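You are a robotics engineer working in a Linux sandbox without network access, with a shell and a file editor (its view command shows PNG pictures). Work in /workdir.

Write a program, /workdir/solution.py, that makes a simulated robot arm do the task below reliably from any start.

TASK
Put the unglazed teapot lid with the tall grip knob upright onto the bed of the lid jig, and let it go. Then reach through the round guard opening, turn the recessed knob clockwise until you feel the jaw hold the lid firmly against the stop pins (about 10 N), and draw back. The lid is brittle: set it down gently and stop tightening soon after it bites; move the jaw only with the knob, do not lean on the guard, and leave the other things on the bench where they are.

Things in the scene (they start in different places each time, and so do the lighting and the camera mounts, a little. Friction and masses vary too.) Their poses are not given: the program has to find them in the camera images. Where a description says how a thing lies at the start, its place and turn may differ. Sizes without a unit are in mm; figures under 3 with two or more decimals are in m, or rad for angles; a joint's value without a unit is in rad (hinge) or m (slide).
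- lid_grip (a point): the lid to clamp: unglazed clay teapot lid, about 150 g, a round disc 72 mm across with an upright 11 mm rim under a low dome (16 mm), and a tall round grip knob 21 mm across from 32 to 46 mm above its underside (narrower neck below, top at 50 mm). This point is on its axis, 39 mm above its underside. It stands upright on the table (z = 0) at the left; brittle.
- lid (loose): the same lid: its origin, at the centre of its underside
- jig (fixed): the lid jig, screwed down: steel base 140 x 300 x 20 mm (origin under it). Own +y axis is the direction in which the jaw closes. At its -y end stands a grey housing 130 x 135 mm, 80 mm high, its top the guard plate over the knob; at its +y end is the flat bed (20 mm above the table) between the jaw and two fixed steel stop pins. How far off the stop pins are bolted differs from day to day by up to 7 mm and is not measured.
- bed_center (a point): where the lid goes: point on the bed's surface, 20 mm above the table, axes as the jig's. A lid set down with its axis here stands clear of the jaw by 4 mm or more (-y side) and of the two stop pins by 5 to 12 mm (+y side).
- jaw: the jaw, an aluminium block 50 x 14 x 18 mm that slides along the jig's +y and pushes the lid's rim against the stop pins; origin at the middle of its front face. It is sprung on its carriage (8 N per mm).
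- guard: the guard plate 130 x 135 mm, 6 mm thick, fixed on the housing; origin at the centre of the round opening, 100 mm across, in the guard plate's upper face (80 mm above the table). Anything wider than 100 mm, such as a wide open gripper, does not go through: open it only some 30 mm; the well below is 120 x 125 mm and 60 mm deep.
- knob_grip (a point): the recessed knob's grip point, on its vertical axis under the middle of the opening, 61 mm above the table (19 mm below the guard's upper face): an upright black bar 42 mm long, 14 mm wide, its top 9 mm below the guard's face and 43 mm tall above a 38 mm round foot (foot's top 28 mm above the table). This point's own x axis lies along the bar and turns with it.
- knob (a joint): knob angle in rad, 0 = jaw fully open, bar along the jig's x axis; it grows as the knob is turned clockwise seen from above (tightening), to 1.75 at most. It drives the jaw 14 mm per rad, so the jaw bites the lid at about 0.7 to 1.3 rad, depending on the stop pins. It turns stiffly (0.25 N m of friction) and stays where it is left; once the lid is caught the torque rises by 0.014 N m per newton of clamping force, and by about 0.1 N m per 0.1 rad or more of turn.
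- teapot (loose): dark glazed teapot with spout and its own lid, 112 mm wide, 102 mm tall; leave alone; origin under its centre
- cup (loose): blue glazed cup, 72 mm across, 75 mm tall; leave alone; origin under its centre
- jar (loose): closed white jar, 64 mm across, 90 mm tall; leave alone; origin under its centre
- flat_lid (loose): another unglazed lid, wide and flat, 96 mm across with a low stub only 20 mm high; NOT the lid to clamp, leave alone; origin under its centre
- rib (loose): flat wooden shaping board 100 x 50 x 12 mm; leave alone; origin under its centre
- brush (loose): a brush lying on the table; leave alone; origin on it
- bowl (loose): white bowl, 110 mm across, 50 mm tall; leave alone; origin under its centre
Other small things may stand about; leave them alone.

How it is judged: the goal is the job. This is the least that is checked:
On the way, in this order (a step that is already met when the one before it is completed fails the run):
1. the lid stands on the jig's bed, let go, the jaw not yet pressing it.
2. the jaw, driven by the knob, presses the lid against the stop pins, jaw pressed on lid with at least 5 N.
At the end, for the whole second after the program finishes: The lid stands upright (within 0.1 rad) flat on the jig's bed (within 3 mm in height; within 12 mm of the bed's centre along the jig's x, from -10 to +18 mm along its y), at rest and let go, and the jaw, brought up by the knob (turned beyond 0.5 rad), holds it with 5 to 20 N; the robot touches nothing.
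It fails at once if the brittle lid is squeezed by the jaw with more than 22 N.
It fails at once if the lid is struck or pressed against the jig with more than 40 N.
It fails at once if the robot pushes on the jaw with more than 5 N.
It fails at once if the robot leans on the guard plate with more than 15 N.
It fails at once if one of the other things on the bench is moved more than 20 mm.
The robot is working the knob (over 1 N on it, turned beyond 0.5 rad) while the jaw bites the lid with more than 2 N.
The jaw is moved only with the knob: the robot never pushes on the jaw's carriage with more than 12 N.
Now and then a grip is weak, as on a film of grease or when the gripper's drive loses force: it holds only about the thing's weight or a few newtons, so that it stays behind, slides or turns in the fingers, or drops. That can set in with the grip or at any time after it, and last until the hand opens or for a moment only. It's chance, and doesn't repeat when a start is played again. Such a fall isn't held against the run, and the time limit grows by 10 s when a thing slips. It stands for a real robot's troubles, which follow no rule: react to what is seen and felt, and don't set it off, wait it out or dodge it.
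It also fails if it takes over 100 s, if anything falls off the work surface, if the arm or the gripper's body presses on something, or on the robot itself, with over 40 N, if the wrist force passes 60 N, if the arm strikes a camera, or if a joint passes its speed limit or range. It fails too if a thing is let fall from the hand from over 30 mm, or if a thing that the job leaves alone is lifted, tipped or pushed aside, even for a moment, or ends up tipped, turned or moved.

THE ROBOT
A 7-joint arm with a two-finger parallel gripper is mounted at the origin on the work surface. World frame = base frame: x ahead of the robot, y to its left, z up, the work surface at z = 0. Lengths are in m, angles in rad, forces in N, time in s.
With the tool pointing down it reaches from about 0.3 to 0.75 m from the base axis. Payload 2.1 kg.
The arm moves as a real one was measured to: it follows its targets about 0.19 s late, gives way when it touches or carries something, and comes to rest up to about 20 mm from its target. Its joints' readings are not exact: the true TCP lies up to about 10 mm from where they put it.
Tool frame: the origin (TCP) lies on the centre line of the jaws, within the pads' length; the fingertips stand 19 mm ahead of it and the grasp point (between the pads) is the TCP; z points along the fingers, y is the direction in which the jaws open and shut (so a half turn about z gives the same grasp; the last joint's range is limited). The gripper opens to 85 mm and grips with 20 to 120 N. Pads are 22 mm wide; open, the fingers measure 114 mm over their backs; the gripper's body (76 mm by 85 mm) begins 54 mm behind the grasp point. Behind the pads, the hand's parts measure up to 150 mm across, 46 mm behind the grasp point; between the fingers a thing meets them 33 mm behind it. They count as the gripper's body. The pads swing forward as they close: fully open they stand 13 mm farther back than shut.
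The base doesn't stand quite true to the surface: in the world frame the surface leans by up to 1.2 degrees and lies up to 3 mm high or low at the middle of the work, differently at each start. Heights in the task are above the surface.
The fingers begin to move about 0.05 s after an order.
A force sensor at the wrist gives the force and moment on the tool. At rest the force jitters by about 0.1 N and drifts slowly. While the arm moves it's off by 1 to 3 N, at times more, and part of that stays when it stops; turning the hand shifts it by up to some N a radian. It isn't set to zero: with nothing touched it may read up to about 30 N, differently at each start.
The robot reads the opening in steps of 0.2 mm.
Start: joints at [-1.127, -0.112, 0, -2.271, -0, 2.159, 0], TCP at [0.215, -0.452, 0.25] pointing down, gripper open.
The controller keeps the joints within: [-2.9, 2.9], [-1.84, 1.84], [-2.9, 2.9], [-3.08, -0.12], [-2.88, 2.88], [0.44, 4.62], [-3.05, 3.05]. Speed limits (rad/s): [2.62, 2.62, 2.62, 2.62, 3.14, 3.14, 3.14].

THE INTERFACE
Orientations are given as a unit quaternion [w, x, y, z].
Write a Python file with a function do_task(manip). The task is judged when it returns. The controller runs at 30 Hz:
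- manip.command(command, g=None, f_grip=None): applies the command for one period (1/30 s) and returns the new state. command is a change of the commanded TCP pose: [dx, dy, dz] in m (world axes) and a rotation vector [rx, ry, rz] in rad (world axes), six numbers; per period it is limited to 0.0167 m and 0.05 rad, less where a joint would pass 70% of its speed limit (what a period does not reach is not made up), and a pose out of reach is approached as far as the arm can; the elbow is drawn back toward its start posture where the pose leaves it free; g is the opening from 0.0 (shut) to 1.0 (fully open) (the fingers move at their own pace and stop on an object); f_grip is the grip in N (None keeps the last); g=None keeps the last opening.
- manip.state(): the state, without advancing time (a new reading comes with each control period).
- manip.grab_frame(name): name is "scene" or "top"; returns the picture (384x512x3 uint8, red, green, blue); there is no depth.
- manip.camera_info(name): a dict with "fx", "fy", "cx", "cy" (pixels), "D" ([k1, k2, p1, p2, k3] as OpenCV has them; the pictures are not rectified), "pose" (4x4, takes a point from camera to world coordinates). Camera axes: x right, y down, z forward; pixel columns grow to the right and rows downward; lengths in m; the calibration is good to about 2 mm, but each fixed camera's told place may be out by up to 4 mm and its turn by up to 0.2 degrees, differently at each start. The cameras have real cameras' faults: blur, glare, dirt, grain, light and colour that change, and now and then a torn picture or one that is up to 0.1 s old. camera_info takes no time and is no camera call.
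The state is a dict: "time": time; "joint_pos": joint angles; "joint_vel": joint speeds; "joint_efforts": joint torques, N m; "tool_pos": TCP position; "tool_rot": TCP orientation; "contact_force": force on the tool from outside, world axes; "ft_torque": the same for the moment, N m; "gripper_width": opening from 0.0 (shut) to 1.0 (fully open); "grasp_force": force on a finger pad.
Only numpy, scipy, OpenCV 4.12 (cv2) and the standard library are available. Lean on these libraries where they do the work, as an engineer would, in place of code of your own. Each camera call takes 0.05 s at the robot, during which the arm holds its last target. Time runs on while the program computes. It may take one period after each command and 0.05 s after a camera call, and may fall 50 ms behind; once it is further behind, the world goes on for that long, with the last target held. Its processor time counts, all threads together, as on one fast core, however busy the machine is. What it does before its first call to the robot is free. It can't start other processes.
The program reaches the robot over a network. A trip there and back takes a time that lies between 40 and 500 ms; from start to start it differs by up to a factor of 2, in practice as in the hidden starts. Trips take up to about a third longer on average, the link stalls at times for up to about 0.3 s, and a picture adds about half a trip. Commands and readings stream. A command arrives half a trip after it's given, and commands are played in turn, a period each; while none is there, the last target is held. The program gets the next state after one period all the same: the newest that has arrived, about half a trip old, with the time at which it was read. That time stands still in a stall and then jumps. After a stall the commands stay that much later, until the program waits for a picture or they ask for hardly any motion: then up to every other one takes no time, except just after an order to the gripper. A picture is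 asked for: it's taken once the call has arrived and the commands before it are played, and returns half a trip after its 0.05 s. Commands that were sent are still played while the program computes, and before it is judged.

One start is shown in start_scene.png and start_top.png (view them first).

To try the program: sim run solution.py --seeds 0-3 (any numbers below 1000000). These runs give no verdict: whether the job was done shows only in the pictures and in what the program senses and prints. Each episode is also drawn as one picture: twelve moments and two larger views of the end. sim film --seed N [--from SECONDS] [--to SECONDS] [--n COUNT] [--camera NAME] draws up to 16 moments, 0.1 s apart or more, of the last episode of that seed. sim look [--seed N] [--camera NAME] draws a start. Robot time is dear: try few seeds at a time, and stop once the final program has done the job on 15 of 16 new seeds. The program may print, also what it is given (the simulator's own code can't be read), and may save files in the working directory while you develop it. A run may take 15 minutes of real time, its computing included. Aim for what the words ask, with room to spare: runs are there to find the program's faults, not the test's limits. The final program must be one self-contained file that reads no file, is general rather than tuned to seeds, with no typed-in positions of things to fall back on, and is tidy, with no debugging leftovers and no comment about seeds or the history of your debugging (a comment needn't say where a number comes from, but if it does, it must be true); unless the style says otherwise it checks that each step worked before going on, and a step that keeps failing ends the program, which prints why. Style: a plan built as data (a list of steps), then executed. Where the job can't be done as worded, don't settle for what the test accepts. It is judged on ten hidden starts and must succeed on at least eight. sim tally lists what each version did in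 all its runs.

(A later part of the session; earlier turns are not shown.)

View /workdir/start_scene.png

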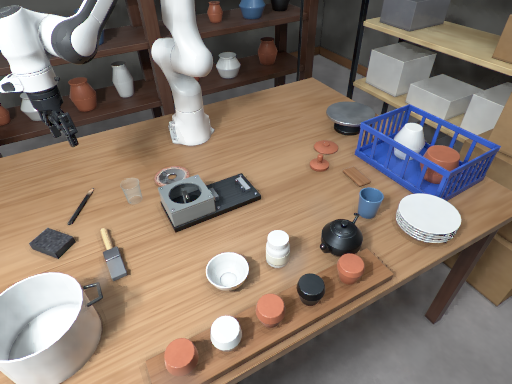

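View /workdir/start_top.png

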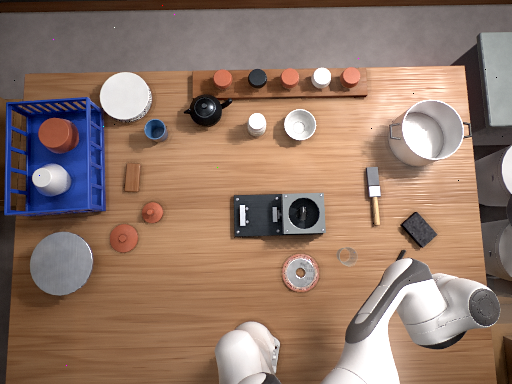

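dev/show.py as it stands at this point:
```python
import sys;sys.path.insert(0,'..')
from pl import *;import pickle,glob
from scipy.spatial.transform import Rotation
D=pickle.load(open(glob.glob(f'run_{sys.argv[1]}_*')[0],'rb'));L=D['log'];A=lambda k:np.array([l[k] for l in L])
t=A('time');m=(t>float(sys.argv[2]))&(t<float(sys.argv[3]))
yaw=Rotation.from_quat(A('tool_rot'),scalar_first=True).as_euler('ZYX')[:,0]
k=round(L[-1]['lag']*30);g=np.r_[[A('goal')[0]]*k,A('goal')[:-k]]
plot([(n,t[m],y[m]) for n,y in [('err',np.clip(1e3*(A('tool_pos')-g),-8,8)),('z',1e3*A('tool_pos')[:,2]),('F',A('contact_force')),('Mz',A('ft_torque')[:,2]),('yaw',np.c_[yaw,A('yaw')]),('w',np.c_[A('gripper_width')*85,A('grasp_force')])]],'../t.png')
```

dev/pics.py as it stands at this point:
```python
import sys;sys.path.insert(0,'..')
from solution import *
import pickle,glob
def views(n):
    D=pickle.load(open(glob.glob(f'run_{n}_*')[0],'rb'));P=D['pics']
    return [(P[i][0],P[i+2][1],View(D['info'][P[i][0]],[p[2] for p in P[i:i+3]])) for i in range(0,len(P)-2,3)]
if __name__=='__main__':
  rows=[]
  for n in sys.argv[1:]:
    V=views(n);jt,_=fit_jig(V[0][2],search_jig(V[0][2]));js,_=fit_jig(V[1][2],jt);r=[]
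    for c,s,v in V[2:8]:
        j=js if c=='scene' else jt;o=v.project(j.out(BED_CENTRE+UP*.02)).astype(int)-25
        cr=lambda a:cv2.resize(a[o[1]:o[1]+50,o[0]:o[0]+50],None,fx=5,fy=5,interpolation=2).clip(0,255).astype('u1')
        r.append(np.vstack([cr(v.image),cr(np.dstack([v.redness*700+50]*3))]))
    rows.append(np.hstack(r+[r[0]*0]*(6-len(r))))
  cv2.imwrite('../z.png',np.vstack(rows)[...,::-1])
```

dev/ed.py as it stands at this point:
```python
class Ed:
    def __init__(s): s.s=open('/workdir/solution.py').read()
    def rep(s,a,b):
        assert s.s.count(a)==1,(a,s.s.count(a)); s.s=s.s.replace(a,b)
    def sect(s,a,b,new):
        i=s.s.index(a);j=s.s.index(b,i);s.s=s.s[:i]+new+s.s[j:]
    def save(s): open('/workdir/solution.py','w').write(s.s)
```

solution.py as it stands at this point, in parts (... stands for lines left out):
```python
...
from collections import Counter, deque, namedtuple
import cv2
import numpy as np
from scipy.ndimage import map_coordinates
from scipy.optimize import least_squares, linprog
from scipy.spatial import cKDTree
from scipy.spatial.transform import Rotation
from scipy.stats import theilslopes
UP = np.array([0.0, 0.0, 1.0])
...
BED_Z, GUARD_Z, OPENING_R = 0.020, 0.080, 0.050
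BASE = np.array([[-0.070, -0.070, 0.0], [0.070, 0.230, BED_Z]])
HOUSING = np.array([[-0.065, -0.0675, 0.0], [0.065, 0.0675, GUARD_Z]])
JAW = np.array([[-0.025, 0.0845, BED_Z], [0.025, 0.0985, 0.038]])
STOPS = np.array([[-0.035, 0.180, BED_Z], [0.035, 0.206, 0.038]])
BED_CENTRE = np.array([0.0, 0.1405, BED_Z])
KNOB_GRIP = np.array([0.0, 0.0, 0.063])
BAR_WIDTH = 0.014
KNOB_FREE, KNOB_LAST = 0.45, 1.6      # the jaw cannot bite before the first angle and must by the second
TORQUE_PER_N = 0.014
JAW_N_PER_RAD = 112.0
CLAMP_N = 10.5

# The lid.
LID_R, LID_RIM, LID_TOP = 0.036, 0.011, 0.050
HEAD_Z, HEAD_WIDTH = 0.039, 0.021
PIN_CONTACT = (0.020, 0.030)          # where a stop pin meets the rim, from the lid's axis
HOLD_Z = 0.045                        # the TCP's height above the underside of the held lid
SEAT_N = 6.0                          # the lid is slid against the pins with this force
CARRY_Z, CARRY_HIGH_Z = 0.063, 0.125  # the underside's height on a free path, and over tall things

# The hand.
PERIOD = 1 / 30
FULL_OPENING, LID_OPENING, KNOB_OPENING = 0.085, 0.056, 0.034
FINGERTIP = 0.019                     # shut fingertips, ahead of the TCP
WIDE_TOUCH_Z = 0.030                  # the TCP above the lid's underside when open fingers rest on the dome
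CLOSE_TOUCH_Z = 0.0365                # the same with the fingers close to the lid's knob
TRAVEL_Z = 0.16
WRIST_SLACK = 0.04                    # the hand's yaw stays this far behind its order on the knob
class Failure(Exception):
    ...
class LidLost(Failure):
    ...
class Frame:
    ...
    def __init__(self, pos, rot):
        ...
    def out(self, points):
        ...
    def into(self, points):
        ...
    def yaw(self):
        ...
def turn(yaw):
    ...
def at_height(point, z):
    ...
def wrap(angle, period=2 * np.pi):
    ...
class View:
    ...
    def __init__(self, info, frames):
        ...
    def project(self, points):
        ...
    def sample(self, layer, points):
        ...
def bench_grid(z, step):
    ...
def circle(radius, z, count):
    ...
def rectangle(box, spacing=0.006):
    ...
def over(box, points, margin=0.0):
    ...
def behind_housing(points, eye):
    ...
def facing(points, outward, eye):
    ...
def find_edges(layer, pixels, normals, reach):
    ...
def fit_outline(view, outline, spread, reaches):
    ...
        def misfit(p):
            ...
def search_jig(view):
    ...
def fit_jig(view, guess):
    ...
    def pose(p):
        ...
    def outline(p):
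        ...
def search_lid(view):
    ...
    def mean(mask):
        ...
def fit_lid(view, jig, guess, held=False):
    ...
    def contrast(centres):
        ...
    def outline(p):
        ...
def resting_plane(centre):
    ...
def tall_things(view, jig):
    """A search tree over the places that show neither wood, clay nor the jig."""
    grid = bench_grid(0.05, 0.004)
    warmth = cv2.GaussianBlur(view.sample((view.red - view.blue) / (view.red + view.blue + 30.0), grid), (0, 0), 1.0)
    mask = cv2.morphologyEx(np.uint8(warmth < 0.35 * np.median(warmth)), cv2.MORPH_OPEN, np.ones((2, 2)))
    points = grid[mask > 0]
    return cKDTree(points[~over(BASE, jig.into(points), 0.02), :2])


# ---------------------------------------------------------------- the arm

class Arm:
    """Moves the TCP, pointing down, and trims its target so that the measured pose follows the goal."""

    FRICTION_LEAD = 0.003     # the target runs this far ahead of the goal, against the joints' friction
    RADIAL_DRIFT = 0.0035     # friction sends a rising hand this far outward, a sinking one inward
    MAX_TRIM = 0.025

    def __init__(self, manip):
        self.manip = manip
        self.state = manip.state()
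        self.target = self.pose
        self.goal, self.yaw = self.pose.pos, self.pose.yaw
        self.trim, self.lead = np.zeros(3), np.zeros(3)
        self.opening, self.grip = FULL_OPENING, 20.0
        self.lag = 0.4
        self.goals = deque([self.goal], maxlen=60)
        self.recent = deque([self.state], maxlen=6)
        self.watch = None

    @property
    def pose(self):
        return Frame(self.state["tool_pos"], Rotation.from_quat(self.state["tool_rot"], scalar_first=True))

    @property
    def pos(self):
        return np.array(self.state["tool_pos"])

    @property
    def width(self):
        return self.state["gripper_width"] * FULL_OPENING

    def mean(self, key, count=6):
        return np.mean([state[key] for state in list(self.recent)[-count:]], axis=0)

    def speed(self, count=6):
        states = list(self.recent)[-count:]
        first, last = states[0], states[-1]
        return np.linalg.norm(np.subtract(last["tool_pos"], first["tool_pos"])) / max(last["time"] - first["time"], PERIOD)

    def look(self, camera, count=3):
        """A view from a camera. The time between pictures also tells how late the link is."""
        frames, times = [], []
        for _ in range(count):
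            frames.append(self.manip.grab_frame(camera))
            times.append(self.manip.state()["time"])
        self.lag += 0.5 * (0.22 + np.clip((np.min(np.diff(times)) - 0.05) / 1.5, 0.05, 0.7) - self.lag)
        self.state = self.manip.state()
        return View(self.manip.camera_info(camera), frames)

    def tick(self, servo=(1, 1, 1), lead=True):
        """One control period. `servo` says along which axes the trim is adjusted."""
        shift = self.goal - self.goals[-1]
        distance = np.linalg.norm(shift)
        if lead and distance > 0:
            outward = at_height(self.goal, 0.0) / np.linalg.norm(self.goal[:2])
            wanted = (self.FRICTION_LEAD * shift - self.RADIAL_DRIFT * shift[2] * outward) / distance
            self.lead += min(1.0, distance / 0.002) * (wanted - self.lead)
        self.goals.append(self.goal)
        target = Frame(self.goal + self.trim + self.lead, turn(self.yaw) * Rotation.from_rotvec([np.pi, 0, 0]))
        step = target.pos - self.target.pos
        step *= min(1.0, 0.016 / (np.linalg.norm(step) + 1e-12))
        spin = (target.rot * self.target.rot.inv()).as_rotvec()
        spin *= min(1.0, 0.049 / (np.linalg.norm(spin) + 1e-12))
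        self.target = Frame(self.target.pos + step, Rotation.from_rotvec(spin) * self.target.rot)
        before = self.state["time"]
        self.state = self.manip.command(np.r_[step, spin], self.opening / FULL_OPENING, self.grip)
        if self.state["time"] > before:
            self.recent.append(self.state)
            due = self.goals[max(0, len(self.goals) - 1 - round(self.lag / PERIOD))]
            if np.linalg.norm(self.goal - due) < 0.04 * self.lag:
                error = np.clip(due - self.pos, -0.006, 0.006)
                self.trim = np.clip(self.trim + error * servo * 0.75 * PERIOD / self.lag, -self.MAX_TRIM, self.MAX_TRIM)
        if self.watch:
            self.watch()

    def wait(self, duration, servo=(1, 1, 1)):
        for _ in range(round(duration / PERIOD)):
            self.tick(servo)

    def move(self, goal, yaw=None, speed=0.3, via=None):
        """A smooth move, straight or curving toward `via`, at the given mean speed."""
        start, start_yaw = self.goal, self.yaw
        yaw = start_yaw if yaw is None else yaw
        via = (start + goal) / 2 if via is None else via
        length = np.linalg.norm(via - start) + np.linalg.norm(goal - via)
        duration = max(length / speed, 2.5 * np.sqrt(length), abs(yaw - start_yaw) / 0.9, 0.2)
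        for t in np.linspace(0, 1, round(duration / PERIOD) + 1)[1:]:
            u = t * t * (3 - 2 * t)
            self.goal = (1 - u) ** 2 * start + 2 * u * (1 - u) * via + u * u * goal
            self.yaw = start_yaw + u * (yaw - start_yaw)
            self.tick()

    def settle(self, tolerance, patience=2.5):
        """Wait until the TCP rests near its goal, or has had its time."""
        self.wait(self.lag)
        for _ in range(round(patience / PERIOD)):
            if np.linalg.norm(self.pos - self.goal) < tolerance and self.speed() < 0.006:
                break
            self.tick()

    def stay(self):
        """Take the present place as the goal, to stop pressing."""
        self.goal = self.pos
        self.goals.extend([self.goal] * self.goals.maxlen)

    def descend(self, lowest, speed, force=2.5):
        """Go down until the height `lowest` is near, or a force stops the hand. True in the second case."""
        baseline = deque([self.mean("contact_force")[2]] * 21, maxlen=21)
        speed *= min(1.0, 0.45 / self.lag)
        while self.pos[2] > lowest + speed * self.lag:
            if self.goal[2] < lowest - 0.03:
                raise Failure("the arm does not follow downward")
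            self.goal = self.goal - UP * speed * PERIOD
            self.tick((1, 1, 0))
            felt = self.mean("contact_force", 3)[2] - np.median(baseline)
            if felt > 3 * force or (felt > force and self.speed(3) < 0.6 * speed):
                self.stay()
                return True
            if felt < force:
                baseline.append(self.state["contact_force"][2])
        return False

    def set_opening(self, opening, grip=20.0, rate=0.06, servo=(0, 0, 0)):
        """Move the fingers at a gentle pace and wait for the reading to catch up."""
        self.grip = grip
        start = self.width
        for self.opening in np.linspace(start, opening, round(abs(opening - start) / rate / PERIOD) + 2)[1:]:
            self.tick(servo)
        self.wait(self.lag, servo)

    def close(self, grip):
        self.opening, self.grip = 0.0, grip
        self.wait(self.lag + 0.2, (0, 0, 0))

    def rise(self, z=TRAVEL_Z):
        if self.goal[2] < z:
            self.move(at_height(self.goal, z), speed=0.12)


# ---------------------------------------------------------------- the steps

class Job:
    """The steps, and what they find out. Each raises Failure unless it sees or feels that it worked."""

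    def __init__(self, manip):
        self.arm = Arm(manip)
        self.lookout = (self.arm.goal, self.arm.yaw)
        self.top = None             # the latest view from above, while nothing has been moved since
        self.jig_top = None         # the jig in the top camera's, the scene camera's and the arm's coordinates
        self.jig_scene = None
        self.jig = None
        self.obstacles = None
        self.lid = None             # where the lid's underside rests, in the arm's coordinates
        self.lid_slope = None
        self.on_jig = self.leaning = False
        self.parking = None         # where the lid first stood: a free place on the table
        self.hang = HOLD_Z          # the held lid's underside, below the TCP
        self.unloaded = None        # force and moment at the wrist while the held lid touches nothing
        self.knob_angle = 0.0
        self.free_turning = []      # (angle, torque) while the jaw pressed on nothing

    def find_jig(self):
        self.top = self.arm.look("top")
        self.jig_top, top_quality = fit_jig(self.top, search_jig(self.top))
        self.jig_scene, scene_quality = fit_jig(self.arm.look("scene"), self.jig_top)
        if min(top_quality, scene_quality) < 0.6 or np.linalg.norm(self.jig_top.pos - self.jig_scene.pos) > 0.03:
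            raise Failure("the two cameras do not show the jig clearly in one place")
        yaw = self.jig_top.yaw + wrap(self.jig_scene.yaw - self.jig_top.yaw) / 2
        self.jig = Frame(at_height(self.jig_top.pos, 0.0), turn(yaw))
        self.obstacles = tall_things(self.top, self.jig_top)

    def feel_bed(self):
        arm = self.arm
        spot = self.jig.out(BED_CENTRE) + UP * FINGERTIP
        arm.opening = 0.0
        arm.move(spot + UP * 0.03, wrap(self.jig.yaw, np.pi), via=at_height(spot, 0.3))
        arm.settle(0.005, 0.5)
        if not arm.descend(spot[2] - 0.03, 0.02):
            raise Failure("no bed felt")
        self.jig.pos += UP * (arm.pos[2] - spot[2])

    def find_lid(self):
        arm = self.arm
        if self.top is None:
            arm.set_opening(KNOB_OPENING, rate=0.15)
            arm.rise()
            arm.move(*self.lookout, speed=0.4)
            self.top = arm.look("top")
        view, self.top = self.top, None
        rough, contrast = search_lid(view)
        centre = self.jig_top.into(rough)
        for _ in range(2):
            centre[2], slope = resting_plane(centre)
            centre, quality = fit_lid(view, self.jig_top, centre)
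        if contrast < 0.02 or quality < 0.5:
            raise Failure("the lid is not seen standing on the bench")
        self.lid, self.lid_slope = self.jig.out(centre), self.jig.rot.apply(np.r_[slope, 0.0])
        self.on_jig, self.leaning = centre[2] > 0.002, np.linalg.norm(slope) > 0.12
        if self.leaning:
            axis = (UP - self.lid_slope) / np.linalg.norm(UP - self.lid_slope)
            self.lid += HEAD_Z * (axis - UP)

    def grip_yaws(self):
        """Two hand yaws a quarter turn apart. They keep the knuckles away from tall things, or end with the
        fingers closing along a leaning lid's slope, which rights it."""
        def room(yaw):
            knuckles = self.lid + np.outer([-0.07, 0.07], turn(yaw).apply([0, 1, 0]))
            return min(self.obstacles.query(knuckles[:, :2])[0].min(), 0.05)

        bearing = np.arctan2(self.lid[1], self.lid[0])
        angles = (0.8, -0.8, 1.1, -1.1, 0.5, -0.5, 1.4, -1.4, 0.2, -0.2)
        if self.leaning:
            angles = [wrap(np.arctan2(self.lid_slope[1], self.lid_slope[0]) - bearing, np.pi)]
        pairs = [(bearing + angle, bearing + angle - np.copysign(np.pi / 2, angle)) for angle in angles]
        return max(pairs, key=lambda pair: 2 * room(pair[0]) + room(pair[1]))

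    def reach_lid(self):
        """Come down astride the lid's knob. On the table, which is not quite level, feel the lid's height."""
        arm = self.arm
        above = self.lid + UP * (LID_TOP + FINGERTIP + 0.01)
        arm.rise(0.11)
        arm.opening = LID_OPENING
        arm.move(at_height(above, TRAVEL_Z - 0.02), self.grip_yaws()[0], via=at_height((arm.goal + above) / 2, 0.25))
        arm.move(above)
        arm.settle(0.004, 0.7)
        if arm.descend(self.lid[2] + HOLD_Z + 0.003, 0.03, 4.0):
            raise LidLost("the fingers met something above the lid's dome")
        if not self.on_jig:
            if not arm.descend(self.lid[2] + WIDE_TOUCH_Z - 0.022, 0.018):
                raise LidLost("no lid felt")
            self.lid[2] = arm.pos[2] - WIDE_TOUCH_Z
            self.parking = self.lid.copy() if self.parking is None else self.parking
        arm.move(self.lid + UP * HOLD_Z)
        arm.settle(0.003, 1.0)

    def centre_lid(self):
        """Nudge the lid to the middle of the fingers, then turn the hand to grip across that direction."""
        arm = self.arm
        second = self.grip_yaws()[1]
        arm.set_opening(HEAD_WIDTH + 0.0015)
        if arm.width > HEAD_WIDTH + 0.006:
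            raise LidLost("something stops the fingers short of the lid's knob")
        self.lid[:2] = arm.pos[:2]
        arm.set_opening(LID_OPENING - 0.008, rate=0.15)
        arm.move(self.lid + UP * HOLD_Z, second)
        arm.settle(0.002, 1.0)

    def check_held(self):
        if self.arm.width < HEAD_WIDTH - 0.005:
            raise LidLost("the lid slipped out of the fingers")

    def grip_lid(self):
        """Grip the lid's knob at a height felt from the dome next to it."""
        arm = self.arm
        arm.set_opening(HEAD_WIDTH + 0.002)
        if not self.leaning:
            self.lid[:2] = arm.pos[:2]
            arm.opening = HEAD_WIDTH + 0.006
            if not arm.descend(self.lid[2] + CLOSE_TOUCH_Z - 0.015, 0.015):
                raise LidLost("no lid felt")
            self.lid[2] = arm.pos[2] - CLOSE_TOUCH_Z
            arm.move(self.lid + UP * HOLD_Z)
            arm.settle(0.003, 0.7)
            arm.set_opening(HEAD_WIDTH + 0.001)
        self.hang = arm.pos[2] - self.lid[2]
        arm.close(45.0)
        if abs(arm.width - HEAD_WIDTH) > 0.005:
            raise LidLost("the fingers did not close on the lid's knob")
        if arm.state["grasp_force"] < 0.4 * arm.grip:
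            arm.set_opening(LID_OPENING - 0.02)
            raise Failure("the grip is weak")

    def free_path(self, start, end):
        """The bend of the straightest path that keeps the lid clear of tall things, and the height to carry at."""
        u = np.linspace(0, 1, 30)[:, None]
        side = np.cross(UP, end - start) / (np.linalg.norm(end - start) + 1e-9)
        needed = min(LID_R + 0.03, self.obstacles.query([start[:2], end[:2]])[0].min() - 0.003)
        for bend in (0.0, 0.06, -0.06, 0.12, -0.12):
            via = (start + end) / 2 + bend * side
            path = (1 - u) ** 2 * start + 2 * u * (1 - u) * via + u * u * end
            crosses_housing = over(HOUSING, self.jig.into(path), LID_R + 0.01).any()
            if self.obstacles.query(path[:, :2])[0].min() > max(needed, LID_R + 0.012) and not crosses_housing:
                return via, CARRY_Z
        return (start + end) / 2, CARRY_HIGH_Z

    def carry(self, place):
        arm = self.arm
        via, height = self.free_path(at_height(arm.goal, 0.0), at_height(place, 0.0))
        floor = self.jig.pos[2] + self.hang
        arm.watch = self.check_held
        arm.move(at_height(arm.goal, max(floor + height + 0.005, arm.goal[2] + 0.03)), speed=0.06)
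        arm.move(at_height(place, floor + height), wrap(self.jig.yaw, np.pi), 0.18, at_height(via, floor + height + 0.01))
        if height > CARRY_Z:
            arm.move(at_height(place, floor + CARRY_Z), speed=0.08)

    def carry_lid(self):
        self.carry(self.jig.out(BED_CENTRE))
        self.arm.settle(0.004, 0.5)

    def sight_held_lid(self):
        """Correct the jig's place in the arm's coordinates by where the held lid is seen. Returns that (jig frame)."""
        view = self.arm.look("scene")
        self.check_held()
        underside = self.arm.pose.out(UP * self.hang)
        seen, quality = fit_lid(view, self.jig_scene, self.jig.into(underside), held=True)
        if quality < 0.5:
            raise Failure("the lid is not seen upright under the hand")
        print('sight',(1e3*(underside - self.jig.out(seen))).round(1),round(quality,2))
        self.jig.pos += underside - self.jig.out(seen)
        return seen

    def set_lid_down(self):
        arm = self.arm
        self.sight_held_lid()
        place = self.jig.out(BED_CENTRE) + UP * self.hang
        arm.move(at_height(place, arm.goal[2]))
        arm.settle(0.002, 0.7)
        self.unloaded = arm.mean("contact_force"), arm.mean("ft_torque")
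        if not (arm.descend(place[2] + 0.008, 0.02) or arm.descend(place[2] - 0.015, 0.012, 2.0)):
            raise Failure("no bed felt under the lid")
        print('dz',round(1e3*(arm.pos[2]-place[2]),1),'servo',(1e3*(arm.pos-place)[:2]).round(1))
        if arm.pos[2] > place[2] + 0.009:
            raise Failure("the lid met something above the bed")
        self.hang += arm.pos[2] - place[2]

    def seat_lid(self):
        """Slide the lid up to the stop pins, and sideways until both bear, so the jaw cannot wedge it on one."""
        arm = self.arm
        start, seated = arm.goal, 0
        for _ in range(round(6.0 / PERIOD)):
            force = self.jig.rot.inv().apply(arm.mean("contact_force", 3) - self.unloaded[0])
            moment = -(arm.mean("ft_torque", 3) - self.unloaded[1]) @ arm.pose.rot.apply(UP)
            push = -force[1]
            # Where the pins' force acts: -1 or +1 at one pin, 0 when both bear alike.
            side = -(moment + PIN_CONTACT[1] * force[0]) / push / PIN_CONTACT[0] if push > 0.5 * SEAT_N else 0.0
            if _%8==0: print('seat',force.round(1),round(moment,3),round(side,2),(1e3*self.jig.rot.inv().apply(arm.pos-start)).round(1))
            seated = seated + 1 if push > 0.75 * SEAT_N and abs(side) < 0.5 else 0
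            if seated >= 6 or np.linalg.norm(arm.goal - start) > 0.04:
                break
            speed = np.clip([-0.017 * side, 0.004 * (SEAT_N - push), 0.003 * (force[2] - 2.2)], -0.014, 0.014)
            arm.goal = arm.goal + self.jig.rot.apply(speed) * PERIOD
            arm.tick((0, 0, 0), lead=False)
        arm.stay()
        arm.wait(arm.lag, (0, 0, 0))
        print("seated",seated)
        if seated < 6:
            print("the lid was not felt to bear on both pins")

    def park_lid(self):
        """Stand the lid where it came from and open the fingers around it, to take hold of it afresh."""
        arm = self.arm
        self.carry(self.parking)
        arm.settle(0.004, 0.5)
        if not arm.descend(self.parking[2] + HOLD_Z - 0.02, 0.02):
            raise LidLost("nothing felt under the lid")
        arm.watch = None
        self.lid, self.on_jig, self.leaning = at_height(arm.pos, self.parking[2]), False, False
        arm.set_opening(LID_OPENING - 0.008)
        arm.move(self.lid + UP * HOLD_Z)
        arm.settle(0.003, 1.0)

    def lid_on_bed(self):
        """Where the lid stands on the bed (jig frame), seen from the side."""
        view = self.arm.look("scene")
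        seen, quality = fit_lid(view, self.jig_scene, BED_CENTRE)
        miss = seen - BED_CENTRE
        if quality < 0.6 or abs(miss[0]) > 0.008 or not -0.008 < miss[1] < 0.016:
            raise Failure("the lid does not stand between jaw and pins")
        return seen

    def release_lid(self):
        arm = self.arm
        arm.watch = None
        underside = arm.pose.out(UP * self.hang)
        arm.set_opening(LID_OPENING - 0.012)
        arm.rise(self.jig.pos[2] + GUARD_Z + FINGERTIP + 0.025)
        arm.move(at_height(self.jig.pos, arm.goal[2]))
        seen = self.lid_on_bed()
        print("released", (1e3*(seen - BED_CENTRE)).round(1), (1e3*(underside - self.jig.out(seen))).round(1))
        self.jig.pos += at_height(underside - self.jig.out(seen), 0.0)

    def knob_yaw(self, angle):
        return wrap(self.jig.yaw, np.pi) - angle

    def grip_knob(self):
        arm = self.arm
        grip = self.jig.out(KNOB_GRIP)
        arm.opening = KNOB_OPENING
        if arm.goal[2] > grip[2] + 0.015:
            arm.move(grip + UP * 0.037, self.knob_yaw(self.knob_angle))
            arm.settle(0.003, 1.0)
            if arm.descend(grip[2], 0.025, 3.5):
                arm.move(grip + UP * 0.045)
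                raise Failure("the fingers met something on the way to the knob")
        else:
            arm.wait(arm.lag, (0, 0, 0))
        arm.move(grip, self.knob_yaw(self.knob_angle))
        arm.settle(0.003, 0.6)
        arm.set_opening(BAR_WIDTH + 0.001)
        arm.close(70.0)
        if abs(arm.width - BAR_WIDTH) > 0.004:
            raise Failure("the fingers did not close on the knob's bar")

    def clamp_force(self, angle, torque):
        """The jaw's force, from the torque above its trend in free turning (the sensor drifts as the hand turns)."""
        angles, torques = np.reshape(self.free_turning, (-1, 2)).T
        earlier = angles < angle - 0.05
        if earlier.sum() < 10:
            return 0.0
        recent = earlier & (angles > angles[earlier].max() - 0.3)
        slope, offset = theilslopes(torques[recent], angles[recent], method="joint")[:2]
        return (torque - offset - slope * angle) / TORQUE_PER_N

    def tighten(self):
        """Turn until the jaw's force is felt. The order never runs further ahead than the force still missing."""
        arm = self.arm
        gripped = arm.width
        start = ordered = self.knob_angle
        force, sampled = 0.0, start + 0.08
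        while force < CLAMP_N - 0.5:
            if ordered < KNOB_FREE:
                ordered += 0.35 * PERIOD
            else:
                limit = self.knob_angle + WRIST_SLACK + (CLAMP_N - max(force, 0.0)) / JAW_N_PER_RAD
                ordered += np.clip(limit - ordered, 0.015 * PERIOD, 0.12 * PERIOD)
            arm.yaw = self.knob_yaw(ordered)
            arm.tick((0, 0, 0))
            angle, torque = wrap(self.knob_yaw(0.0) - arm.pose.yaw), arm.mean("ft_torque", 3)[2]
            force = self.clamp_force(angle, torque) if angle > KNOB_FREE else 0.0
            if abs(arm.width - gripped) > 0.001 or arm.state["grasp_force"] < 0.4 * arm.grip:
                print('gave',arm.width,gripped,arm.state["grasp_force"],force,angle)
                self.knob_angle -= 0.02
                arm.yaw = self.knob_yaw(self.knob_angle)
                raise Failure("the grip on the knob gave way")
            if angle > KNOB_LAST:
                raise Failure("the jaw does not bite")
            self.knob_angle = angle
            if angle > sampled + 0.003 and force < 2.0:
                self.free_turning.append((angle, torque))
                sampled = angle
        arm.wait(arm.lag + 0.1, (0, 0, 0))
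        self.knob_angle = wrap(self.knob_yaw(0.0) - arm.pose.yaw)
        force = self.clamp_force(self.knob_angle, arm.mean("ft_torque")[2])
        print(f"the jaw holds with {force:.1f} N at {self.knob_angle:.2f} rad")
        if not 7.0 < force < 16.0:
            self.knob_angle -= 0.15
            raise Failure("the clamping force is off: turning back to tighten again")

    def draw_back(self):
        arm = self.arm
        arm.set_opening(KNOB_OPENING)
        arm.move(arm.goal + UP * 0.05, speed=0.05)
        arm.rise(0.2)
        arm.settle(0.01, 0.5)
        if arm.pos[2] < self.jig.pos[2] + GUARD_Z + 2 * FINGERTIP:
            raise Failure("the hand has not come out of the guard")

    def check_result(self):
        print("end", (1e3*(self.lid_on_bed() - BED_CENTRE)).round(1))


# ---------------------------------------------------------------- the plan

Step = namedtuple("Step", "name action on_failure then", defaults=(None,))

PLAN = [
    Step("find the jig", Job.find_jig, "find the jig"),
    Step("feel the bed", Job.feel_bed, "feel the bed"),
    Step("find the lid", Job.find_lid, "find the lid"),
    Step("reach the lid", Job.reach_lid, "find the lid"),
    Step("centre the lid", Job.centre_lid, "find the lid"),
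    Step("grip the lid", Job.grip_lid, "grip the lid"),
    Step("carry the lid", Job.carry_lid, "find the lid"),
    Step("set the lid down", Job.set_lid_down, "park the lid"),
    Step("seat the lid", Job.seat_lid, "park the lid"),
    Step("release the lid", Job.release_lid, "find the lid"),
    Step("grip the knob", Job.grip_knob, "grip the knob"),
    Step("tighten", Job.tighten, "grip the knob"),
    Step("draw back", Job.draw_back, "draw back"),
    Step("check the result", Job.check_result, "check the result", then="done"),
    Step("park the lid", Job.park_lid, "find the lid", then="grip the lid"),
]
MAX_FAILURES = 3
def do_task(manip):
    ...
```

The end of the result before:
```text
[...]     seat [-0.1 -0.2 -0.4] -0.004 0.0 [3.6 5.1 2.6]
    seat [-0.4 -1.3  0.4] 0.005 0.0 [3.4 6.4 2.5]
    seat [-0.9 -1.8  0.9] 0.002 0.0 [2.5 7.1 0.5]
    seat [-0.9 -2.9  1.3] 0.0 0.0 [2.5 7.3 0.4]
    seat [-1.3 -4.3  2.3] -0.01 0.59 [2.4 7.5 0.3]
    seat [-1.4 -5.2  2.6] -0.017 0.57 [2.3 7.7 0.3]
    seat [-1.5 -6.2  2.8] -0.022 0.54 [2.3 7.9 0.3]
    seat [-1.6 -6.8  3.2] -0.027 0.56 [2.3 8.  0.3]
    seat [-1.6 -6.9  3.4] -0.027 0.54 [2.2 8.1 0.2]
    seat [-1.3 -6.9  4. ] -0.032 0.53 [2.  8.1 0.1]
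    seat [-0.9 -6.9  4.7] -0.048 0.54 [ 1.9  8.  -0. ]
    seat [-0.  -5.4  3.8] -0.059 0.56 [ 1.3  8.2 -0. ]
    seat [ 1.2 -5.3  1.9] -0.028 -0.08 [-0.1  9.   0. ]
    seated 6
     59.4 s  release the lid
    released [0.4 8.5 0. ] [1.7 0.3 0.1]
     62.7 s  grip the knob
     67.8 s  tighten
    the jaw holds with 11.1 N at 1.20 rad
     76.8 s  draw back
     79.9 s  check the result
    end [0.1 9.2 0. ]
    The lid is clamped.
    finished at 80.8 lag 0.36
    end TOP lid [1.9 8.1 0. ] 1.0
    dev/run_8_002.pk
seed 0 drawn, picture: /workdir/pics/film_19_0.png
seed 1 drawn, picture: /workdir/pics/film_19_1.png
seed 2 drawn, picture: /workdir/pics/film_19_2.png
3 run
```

```bash
cd /workdir/dev; python3 show.py 9 26 56; python3 pics.py 9 10 8
```

View /workdir/t.png

View /workdir/z.png

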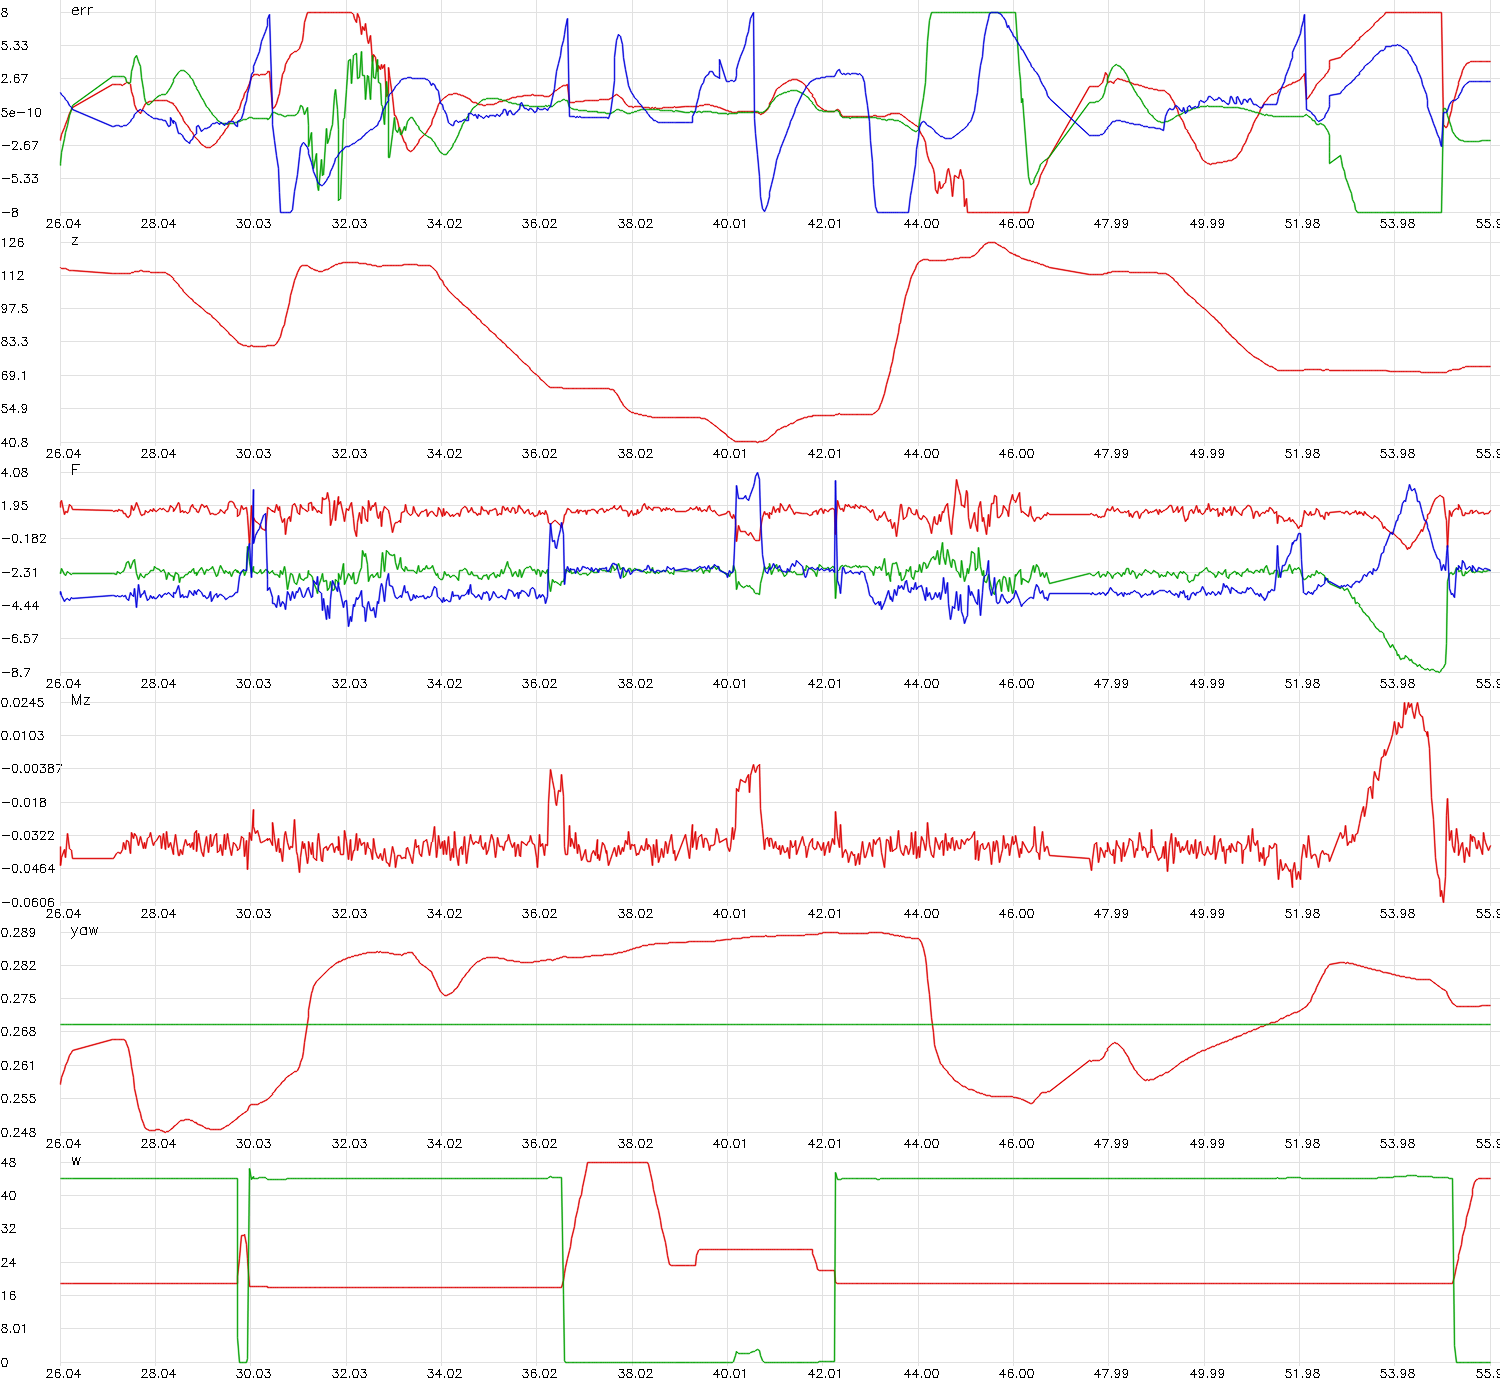

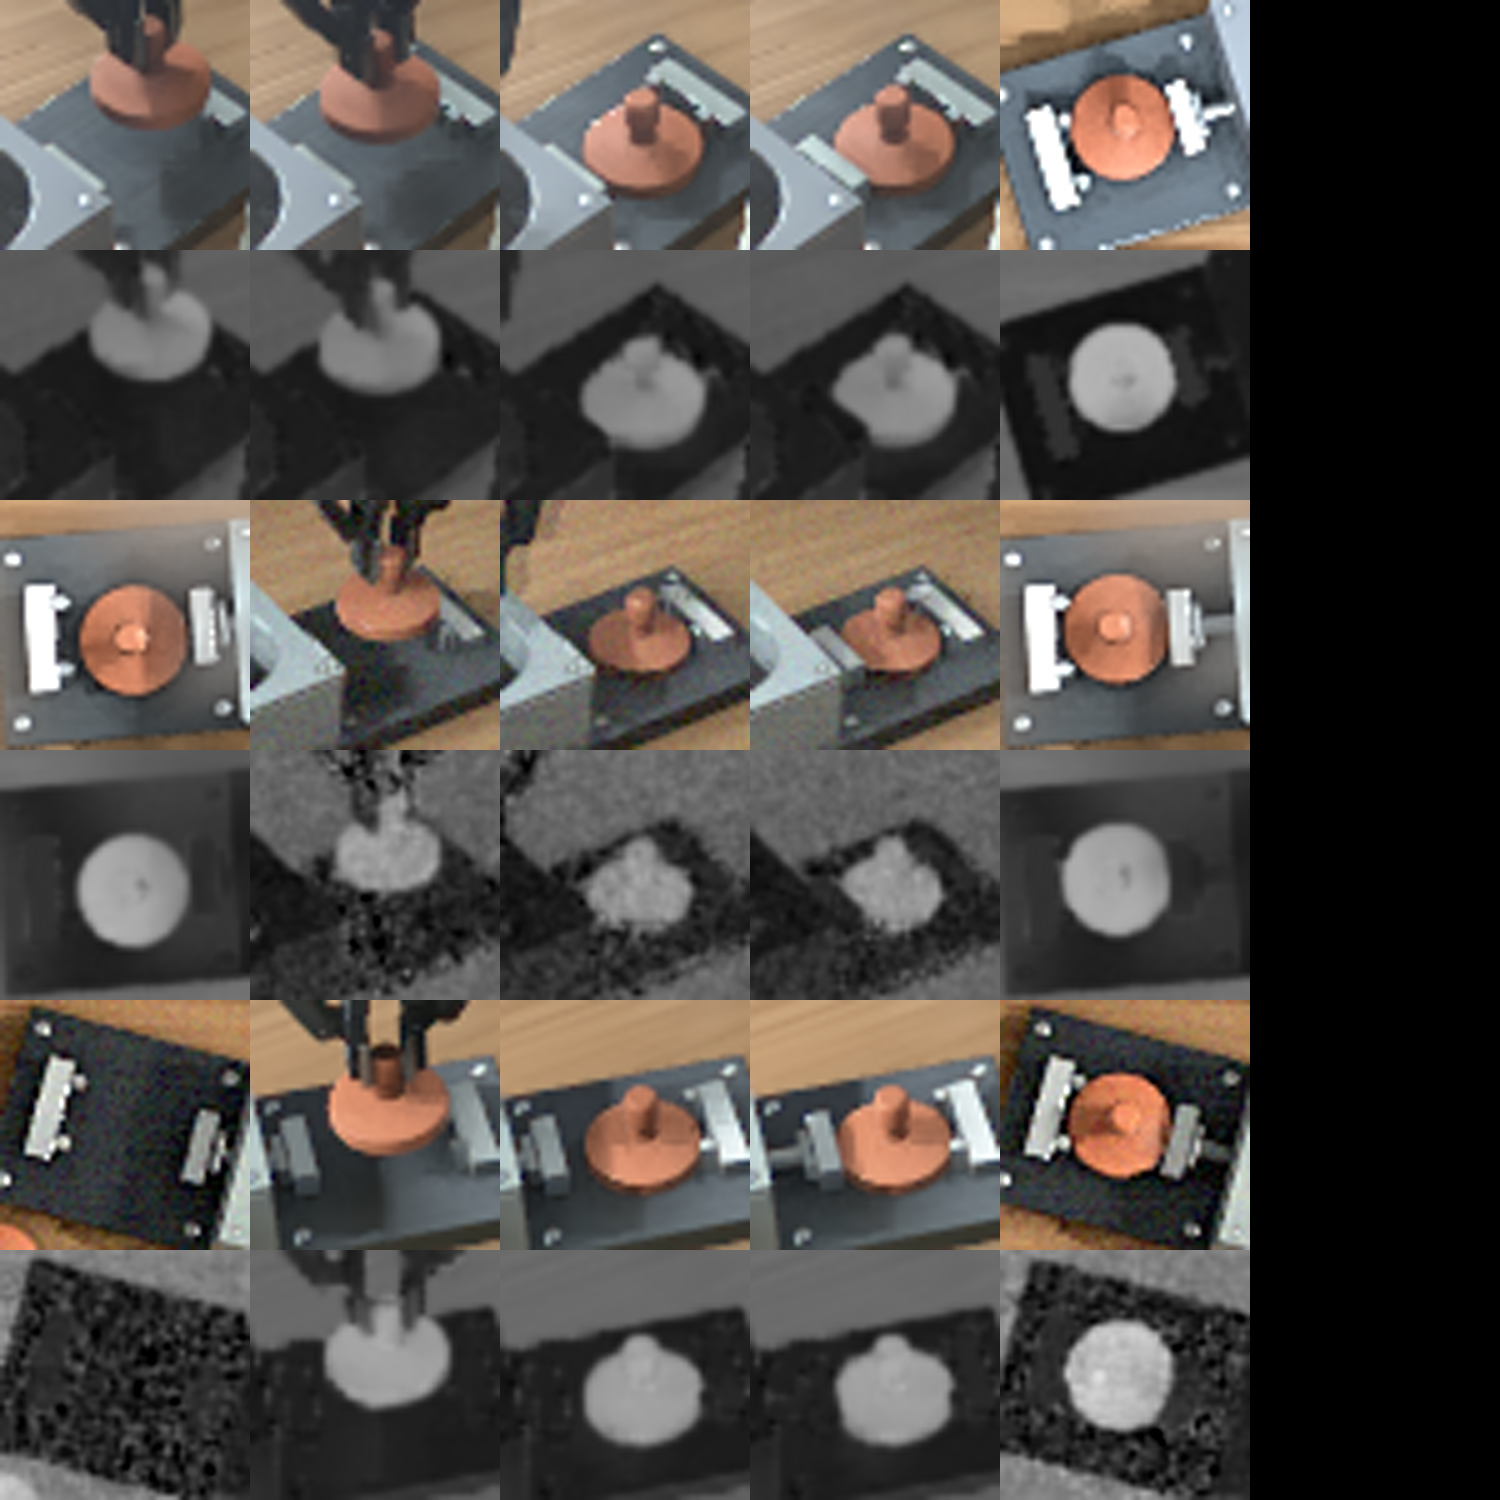

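```bash
cd /workdir/dev; python3 - <<'E'
from ed import *
e=Ed()
e.sect("    def set_lid_down","    def park_lid",'''    def lower_lid(self):
        """Line the lid up by sight and lower it between jaw and pins, to just above the bed."""
        arm = self.arm
        self.sight_held_lid()
        place = self.jig.out(BED_CENTRE) + UP * self.hang
        arm.move(at_height(place, arm.goal[2]))
        arm.settle(0.002, 0.7)
        self.unloaded = arm.mean("contact_force"), arm.mean("ft_torque")
        if arm.descend(place[2] + HOVER_Z, 0.018, 2.0):
            print('dz',round(1e3*(arm.pos[2]-place[2]),1))
            if arm.pos[2] > place[2] + 0.009:
                raise Failure("the lid met something above the bed")
            self.hang += arm.pos[2] - place[2]
            arm.move(arm.goal + UP * HOVER_Z)

    def lid_load(self):
        """The force on the held lid (jig axes), and where the pins' share of it acts: -1 or +1 at one pin."""
        arm = self.arm
        force = self.jig.rot.inv().apply(arm.mean("contact_force", 3) - self.unloaded[0])
        moment = -(arm.mean("ft_torque", 3) - self.unloaded[1]) @ arm.pose.rot.apply(UP)
        return force, (moment + PIN_CONTACT[1] * force[0]) / min(force[1], -1.0) / PIN_CONTACT[0]

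    def press_lid(self, wanted, done, complaint):
        """Give way toward the wanted force on the lid (None: hold that axis) until done(force, side)."""
        arm = self.arm
        wanted, start = np.array(wanted, float), arm.pos
        for k in range(round(5.0 / PERIOD)):
            force, side = self.lid_load()
            if k%8==0: print('seat',force.round(1),round(side,2),(1e3*(self.jig.into(arm.pos-UP*self.hang)-BED_CENTRE)).round(1))
            if done(force, side):
                print('done',force.round(1),round(side,2),(1e3*(self.jig.into(arm.pos-UP*self.hang)-BED_CENTRE)).round(1))
                return
            if np.linalg.norm(arm.pos - start) > 0.025:
                break
            speed = np.clip(np.nan_to_num(force - wanted) * 0.0013 / arm.lag, -0.015, 0.015)
            arm.goal = arm.goal + self.jig.rot.apply(speed) * PERIOD
            arm.tick((0, 0, 0), lead=False)
        raise Failure(complaint)

    def seat_lid(self):
        """Bring the lid up to one stop pin and along it to the other, so that the jaw cannot wedge it on one."""
        self.press_lid((None, -SEAT_N, None), lambda force, side: force[1] < -0.7 * SEAT_N, "no stop pin felt")
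        first = np.copysign(1.0, self.lid_load()[1])
        self.press_lid((first * 0.8 * SEAT_N, -SEAT_N, None),
                       lambda force, side: force[1] < -0.5 * SEAT_N and first * side < -0.15, "only one stop pin felt")

    def set_lid_down(self):
        arm = self.arm
        bed = self.jig.out(BED_CENTRE)[2] + self.hang
        self.press_lid((0.0, -4.0, 7.0), lambda force, side: force[2] > 4.5 and arm.pos[2] < bed + 0.005, "no bed felt")
        self.press_lid((0.0, -1.5, 2.5), lambda force, side: np.linalg.norm(force - (0.0, -1.5, 2.5)) < 2.0,
                       "the hand keeps pressing on the lid")

''')
e.rep("CARRY_Z, CARRY_HIGH_Z =","HOVER_Z = 0.005                       # and this high above the bed\nCARRY_Z, CARRY_HIGH_Z =")
e.rep("the lid is slid against the pins with this force","the lid is brought against the pins with this force")
e.rep('''    Step("set the lid down", Job.set_lid_down, "park the lid"),
    Step("seat the lid", Job.seat_lid, "park the lid"),
''','''    Step("lower the lid", Job.lower_lid, "park the lid"),
    Step("seat the lid", Job.seat_lid, "park the lid"),
    Step("set the lid down", Job.set_lid_down, "park the lid"),
''')
e.rep("        arm.set_opening(LID_OPENING - 0.012)\n","        arm.set_opening(LID_OPENING - 0.012, rate=0.15)\n        arm.stay()\n")
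e.rep("abs(miss[0]) > 0.008 or not -0.008 < miss[1] < 0.016","abs(miss[0]) > 0.007 or not -0.004 < miss[1] < 0.017")
e.save()
E
cd ..; cat solution.py dev/rec_tail.py > rec.py; sim run rec.py --seeds 1,8,9 || echo fail
```

```text
seed 1: ran (60.61 s, 0.47 s of it while the program computed)
  peaks (forces smoothed over 0.04 s; joint_speed as a share of its limit): {'wrist_N': 10.2, 'joint_speed': 0.41}
  printed:
      0.0 s  find the jig
      1.6 s  feel the bed
      7.0 s  find the lid
      7.0 s  reach the lid
     14.5 s  centre the lid
     18.0 s  grip the lid
     22.1 s  carry the lid
     26.3 s  lower the lid
    sight [  6.5 -13.7   0. ] 1.0
     30.1 s  seat the lid
    seat [0.3 0.1 0.2] -0.35 [ 0.7 -0.5 10.6]
    seat [0.1 0.1 0. ] -0.07 [ 0.9 -0.3  6. ]
    seat [ 0.4 -0.2 -0.2] -0.42 [1.6 1.8 4. ]
    seat [-0.3 -0.4  0.1] 0.57 [3.  5.1 3.9]
    seat [-0.4 -1.4  0.2] 0.56 [3.2 5.2 4. ]
    seat [-1.  -2.5  0.7] 0.82 [3.5 5.4 4. ]
    seat [-1.3 -3.6  0.9] 0.71 [3.8 5.6 4.1]
    done [-1.7 -4.2  1.3] 0.73 [3.9 5.7 4.1]
    seat [-1.7 -4.2  1.3] 0.73 [3.9 5.7 4.1]
    seat [-2.  -4.9  1.3] 0.68 [4.  6.  4.1]
    seat [-1.6 -5.   1.3] 0.76 [3.4 6.2 2.9]
    seat [-1.2 -4.9  0.8] 0.84 [1.5 7.3 0.4]
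    seat [-0.4 -4.9  1. ] 0.47 [-0.5  8.5 -0.3]
    seat [ 0.9 -5.4  0.4] -0.0 [-1.1  8.6 -0.2]
    seat [ 2.2 -5.8  0. ] -0.08 [-1.9  8.9  0.3]
    done [ 2.7 -5.8 -0.1] -0.18 [-2.1  8.9  0.5]
     33.5 s  set the lid down
    seat [ 2.7 -5.8 -0.1] -0.18 [-2.1  8.9  0.5]
    seat [ 3.6 -5.6 -0.4] -0.34 [-2.9  9.   1. ]
    seat [ 3.2 -5.5  0. ] -0.34 [-2.8  9.   1. ]
    seat [ 3.  -5.4 -0. ] -0.31 [-2.8  8.9  1. ]
    seat [ 2.8 -5.1  2.3] -0.3 [-2.4  8.8  0.6]
    seat [ 2.3 -5.   4.3] -0.28 [-1.9  8.8  0. ]
    done [ 2.2 -5.   4.7] -0.29 [-1.9  8.8 -0.1]
    seat [ 2.2 -5.   4.7] -0.29 [-1.9  8.8 -0.1]
    seat [-1.  -3.5  8.6] 0.59 [-1.1  8.7 -0.7]
    seat [-1.  -2.5  7.5] 0.62 [-1.1  8.6 -0.6]
    seat [-0.9 -1.8  6.4] 0.61 [-1.   8.5 -0.6]
    seat [-0.8 -1.3  5.4] 0.61 [-1.   8.5 -0.5]
    seat [-0.9 -1.3  4.6] 0.84 [-1.   8.4 -0.5]
    done [-0.8 -1.3  4.2] 0.72 [-0.9  8.4 -0.5]
     36.3 s  release the lid
    released [-1.   8.2  0. ] [ 0.9  0.2 -0.5]
     39.3 s  grip the knob
     44.5 s  tighten
    the jaw holds with 10.5 N at 1.10 rad
     52.5 s  draw back
     55.6 s  check the result
    end [-1.1  8.7  0. ]
    The lid is clamped.
    finished at 56.4 lag 0.34
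    end TOP lid [-0.6  6.8  0. ] 1.0
    dev/run_11_008.pk
seed 8: ran (66.12 s, 0.46 s of it while the program computed)
  peaks (forces smoothed over 0.04 s; joint_speed as a share of its limit): {'wrist_N': 13.37, 'joint_speed': 0.42}
  printed:
      0.0 s  find the jig
      2.5 s  feel the bed
      8.2 s  find the lid
      8.2 s  reach the lid
     16.2 s  centre the lid
     21.1 s  grip the lid
     25.7 s  carry the lid
     29.0 s  lower the lid
    sight [-0.3 -0.8  0. ] 1.0
     33.9 s  seat the lid
    seat [ 0.1  0.2 -0. ] 0.04 [-1.4 -0.3 12.2]
    seat [-0.1 -0.2  0.4] 0.33 [ 0.4 -0.2  6.8]
    seat [ 0.   0.  -0.2] 0.33 [1.2 0.5 3. ]
    seat [-0.1  0.3 -0. ] 0.19 [1.7 4.3 2.6]
    seat [-0.7 -1.5  0. ] 1.19 [1.7 5.1 2.6]
    seat [-1.2 -3.2  0.5] 0.99 [1.8 5.4 2.6]
    done [-1.4 -4.2  0.8] 0.94 [1.8 5.5 2.6]
    seat [-1.4 -4.2  0.8] 0.94 [1.8 5.5 2.6]
    seat [-1.6 -5.3  0.9] 0.89 [1.8 5.6 2.6]
    seat [-1.6 -5.7  1. ] 0.91 [1.8 5.7 2.5]
    seat [-1.3 -5.9  1. ] 0.85 [1.5 5.8 2.4]
    seat [-0.5 -6.   1.4] 0.51 [1.1 5.9 2. ]
    seat [ 0.6 -6.1  1.7] 0.18 [0.6 6.  0.8]
    seat [ 1.5 -6.   2.2] 0.02 [0.4 6.  0.5]
    done [ 2.3 -6.   1.8] -0.16 [0.1 6.2 0.6]
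     37.2 s  set the lid down
    seat [ 2.3 -6.   1.8] -0.16 [0.1 6.2 0.6]
    seat [ 3.4 -5.8  1.5] -0.46 [-0.7  6.4  1.1]
    seat [ 3.1 -5.7  2.3] -0.46 [-0.9  6.4  1.2]
    seat [ 2.9 -5.5  2.5] -0.37 [-0.8  6.4  1.1]
    seat [ 2.6 -4.7  2.9] -0.32 [-0.6  6.2  1. ]
    done [ 2.5 -4.2  4.6] -0.31 [-0.2  6.1  0.6]
    seat [ 2.5 -4.2  4.6] -0.31 [-0.2  6.1  0.6]
    seat [ 1.5 -3.8  6.8] 0.09 [0.1 6.2 0.3]
    seat [ 1.1 -3.2  7.7] 0.23 [0.  6.1 0.3]
    seat [ 1.1 -2.5  6.6] 0.12 [0.1 6.1 0.4]
    seat [ 0.9 -2.1  5. ] 0.14 [0.2 6.  0.4]
    done [ 0.7 -1.8  4.2] 0.24 [0.2 5.9 0.4]
     39.6 s  release the lid
    released [-1.7  8.3  0. ] [ 2.9 -2.   0.4]
     43.0 s  grip the knob
     48.3 s  tighten
    the jaw holds with 11.1 N at 1.08 rad
     56.8 s  draw back
     60.1 s  check the result
    end [-1.7  8.9  0. ]
    The lid is clamped.
    finished at 61.3 lag 0.41
    end TOP lid [0.2 6.8 0. ] 1.0
    dev/run_12_001.pk
seed 9: ran (63.84 s, 0.54 s of it while the program computed)
  peaks (forces smoothed over 0.04 s; joint_speed as a share of its limit): {'wrist_N': 9.49, 'joint_speed': 0.4}
  printed:
      0.0 s  find the jig
      1.6 s  feel the bed
      7.0 s  find the lid
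      7.0 s  reach the lid
     14.9 s  centre the lid
     18.8 s  grip the lid
     22.8 s  carry the lid
     26.6 s  lower the lid
    sight [-2.1 -7.8  0. ] 1.0
     30.9 s  seat the lid
    seat [ 0.2 -0.2  0.4] -0.24 [-3.7  1.3 10.7]
    seat [-0.2  0.1  0.3] 0.34 [-1.9  0.9  5.9]
    seat [-0.5 -0.2  0.3] 0.62 [-0.6  2.5  3.7]
    seat [-0.2  0.2 -0.1] 0.19 [0.4 5.9 3.6]
    seat [-0.1 -0.7  0.1] 0.35 [1.2 8.6 3.6]
    seat [-0.5 -1.5  0.2] 0.9 [1.4 8.8 3.7]
    seat [-0.8 -2.7  0.6] 0.78 [1.5 9.  3.7]
    seat [-1.2 -3.9  0.9] 0.8 [1.7 9.2 3.7]
    done [-1.3 -4.3  0.9] 0.8 [1.7 9.3 3.7]
    seat [-1.3 -4.3  0.9] 0.8 [1.7 9.3 3.7]
    seat [-1.5 -5.1  1.1] 0.72 [1.8 9.4 3.7]
    seat [-1.6 -5.2  1.1] 0.76 [1.6 9.6 3.4]
    seat [-1.  -4.8  1.2] 0.85 [-0.2 10.3  0.8]
    seat [-0.8 -4.8  1.7] 0.75 [-1.  10.8  0.3]
    seat [ 1.  -5.5  0.9] 0.19 [-1.7 11.1  0.3]
    seat [ 2.3 -5.5  0.5] -0.16 [-2.5 11.3  0.7]
    done [ 2.3 -5.5  0.5] -0.16 [-2.5 11.3  0.7]
     34.5 s  set the lid down
    seat [ 2.3 -5.5  0.5] -0.16 [-2.5 11.3  0.7]
    seat [ 3.4 -5.9  0.4] -0.36 [-3.3 11.5  1.3]
    seat [ 3.3 -5.6  0.8] -0.39 [-3.3 11.5  1.3]
    seat [ 3.1 -5.6  0.8] -0.33 [-3.3 11.5  1.3]
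    seat [ 2.7 -5.1  2.5] -0.3 [-3.  11.4  0.9]
    seat [ 2.6 -4.4  4.7] -0.41 [-2.5 11.4  0.4]
    done [ 2.6 -4.4  4.7] -0.41 [-2.5 11.4  0.4]
    seat [ 2.6 -4.4  4.7] -0.41 [-2.5 11.4  0.4]
    seat [ 0.2 -3.6  7.7] 0.37 [-1.8 11.4 -0.2]
    seat [-1.  -3.4  6.9] 0.71 [-1.7 11.4 -0.1]
    seat [-1.2 -3.5  6. ] 0.69 [-1.7 11.4 -0.1]
    seat [-1.1 -3.   5. ] 0.68 [-1.6 11.3 -0.1]
    done [-0.6 -2.3  4.2] 0.52 [-1.6 11.2 -0. ]
     37.1 s  release the lid
    released [-1.6 11.3  0. ] [ 0.9 -0.2 -0. ]
     40.0 s  grip the knob
     45.5 s  tighten
    the jaw holds with 10.6 N at 1.34 rad
     55.6 s  draw back
     58.8 s  check the result
    end [-1.4 12.3  0. ]
    The lid is clamped.
    finished at 59.6 lag 0.33
    end TOP lid [0.1 8.9 0. ] 0.9
    dev/run_13_029.pk
seed 1 drawn, picture: /workdir/pics/film_22_1.png
seed 8 drawn, picture: /workdir/pics/film_22_8.png
seed 9 drawn, picture: /workdir/pics/film_22_9.png
3 run
```

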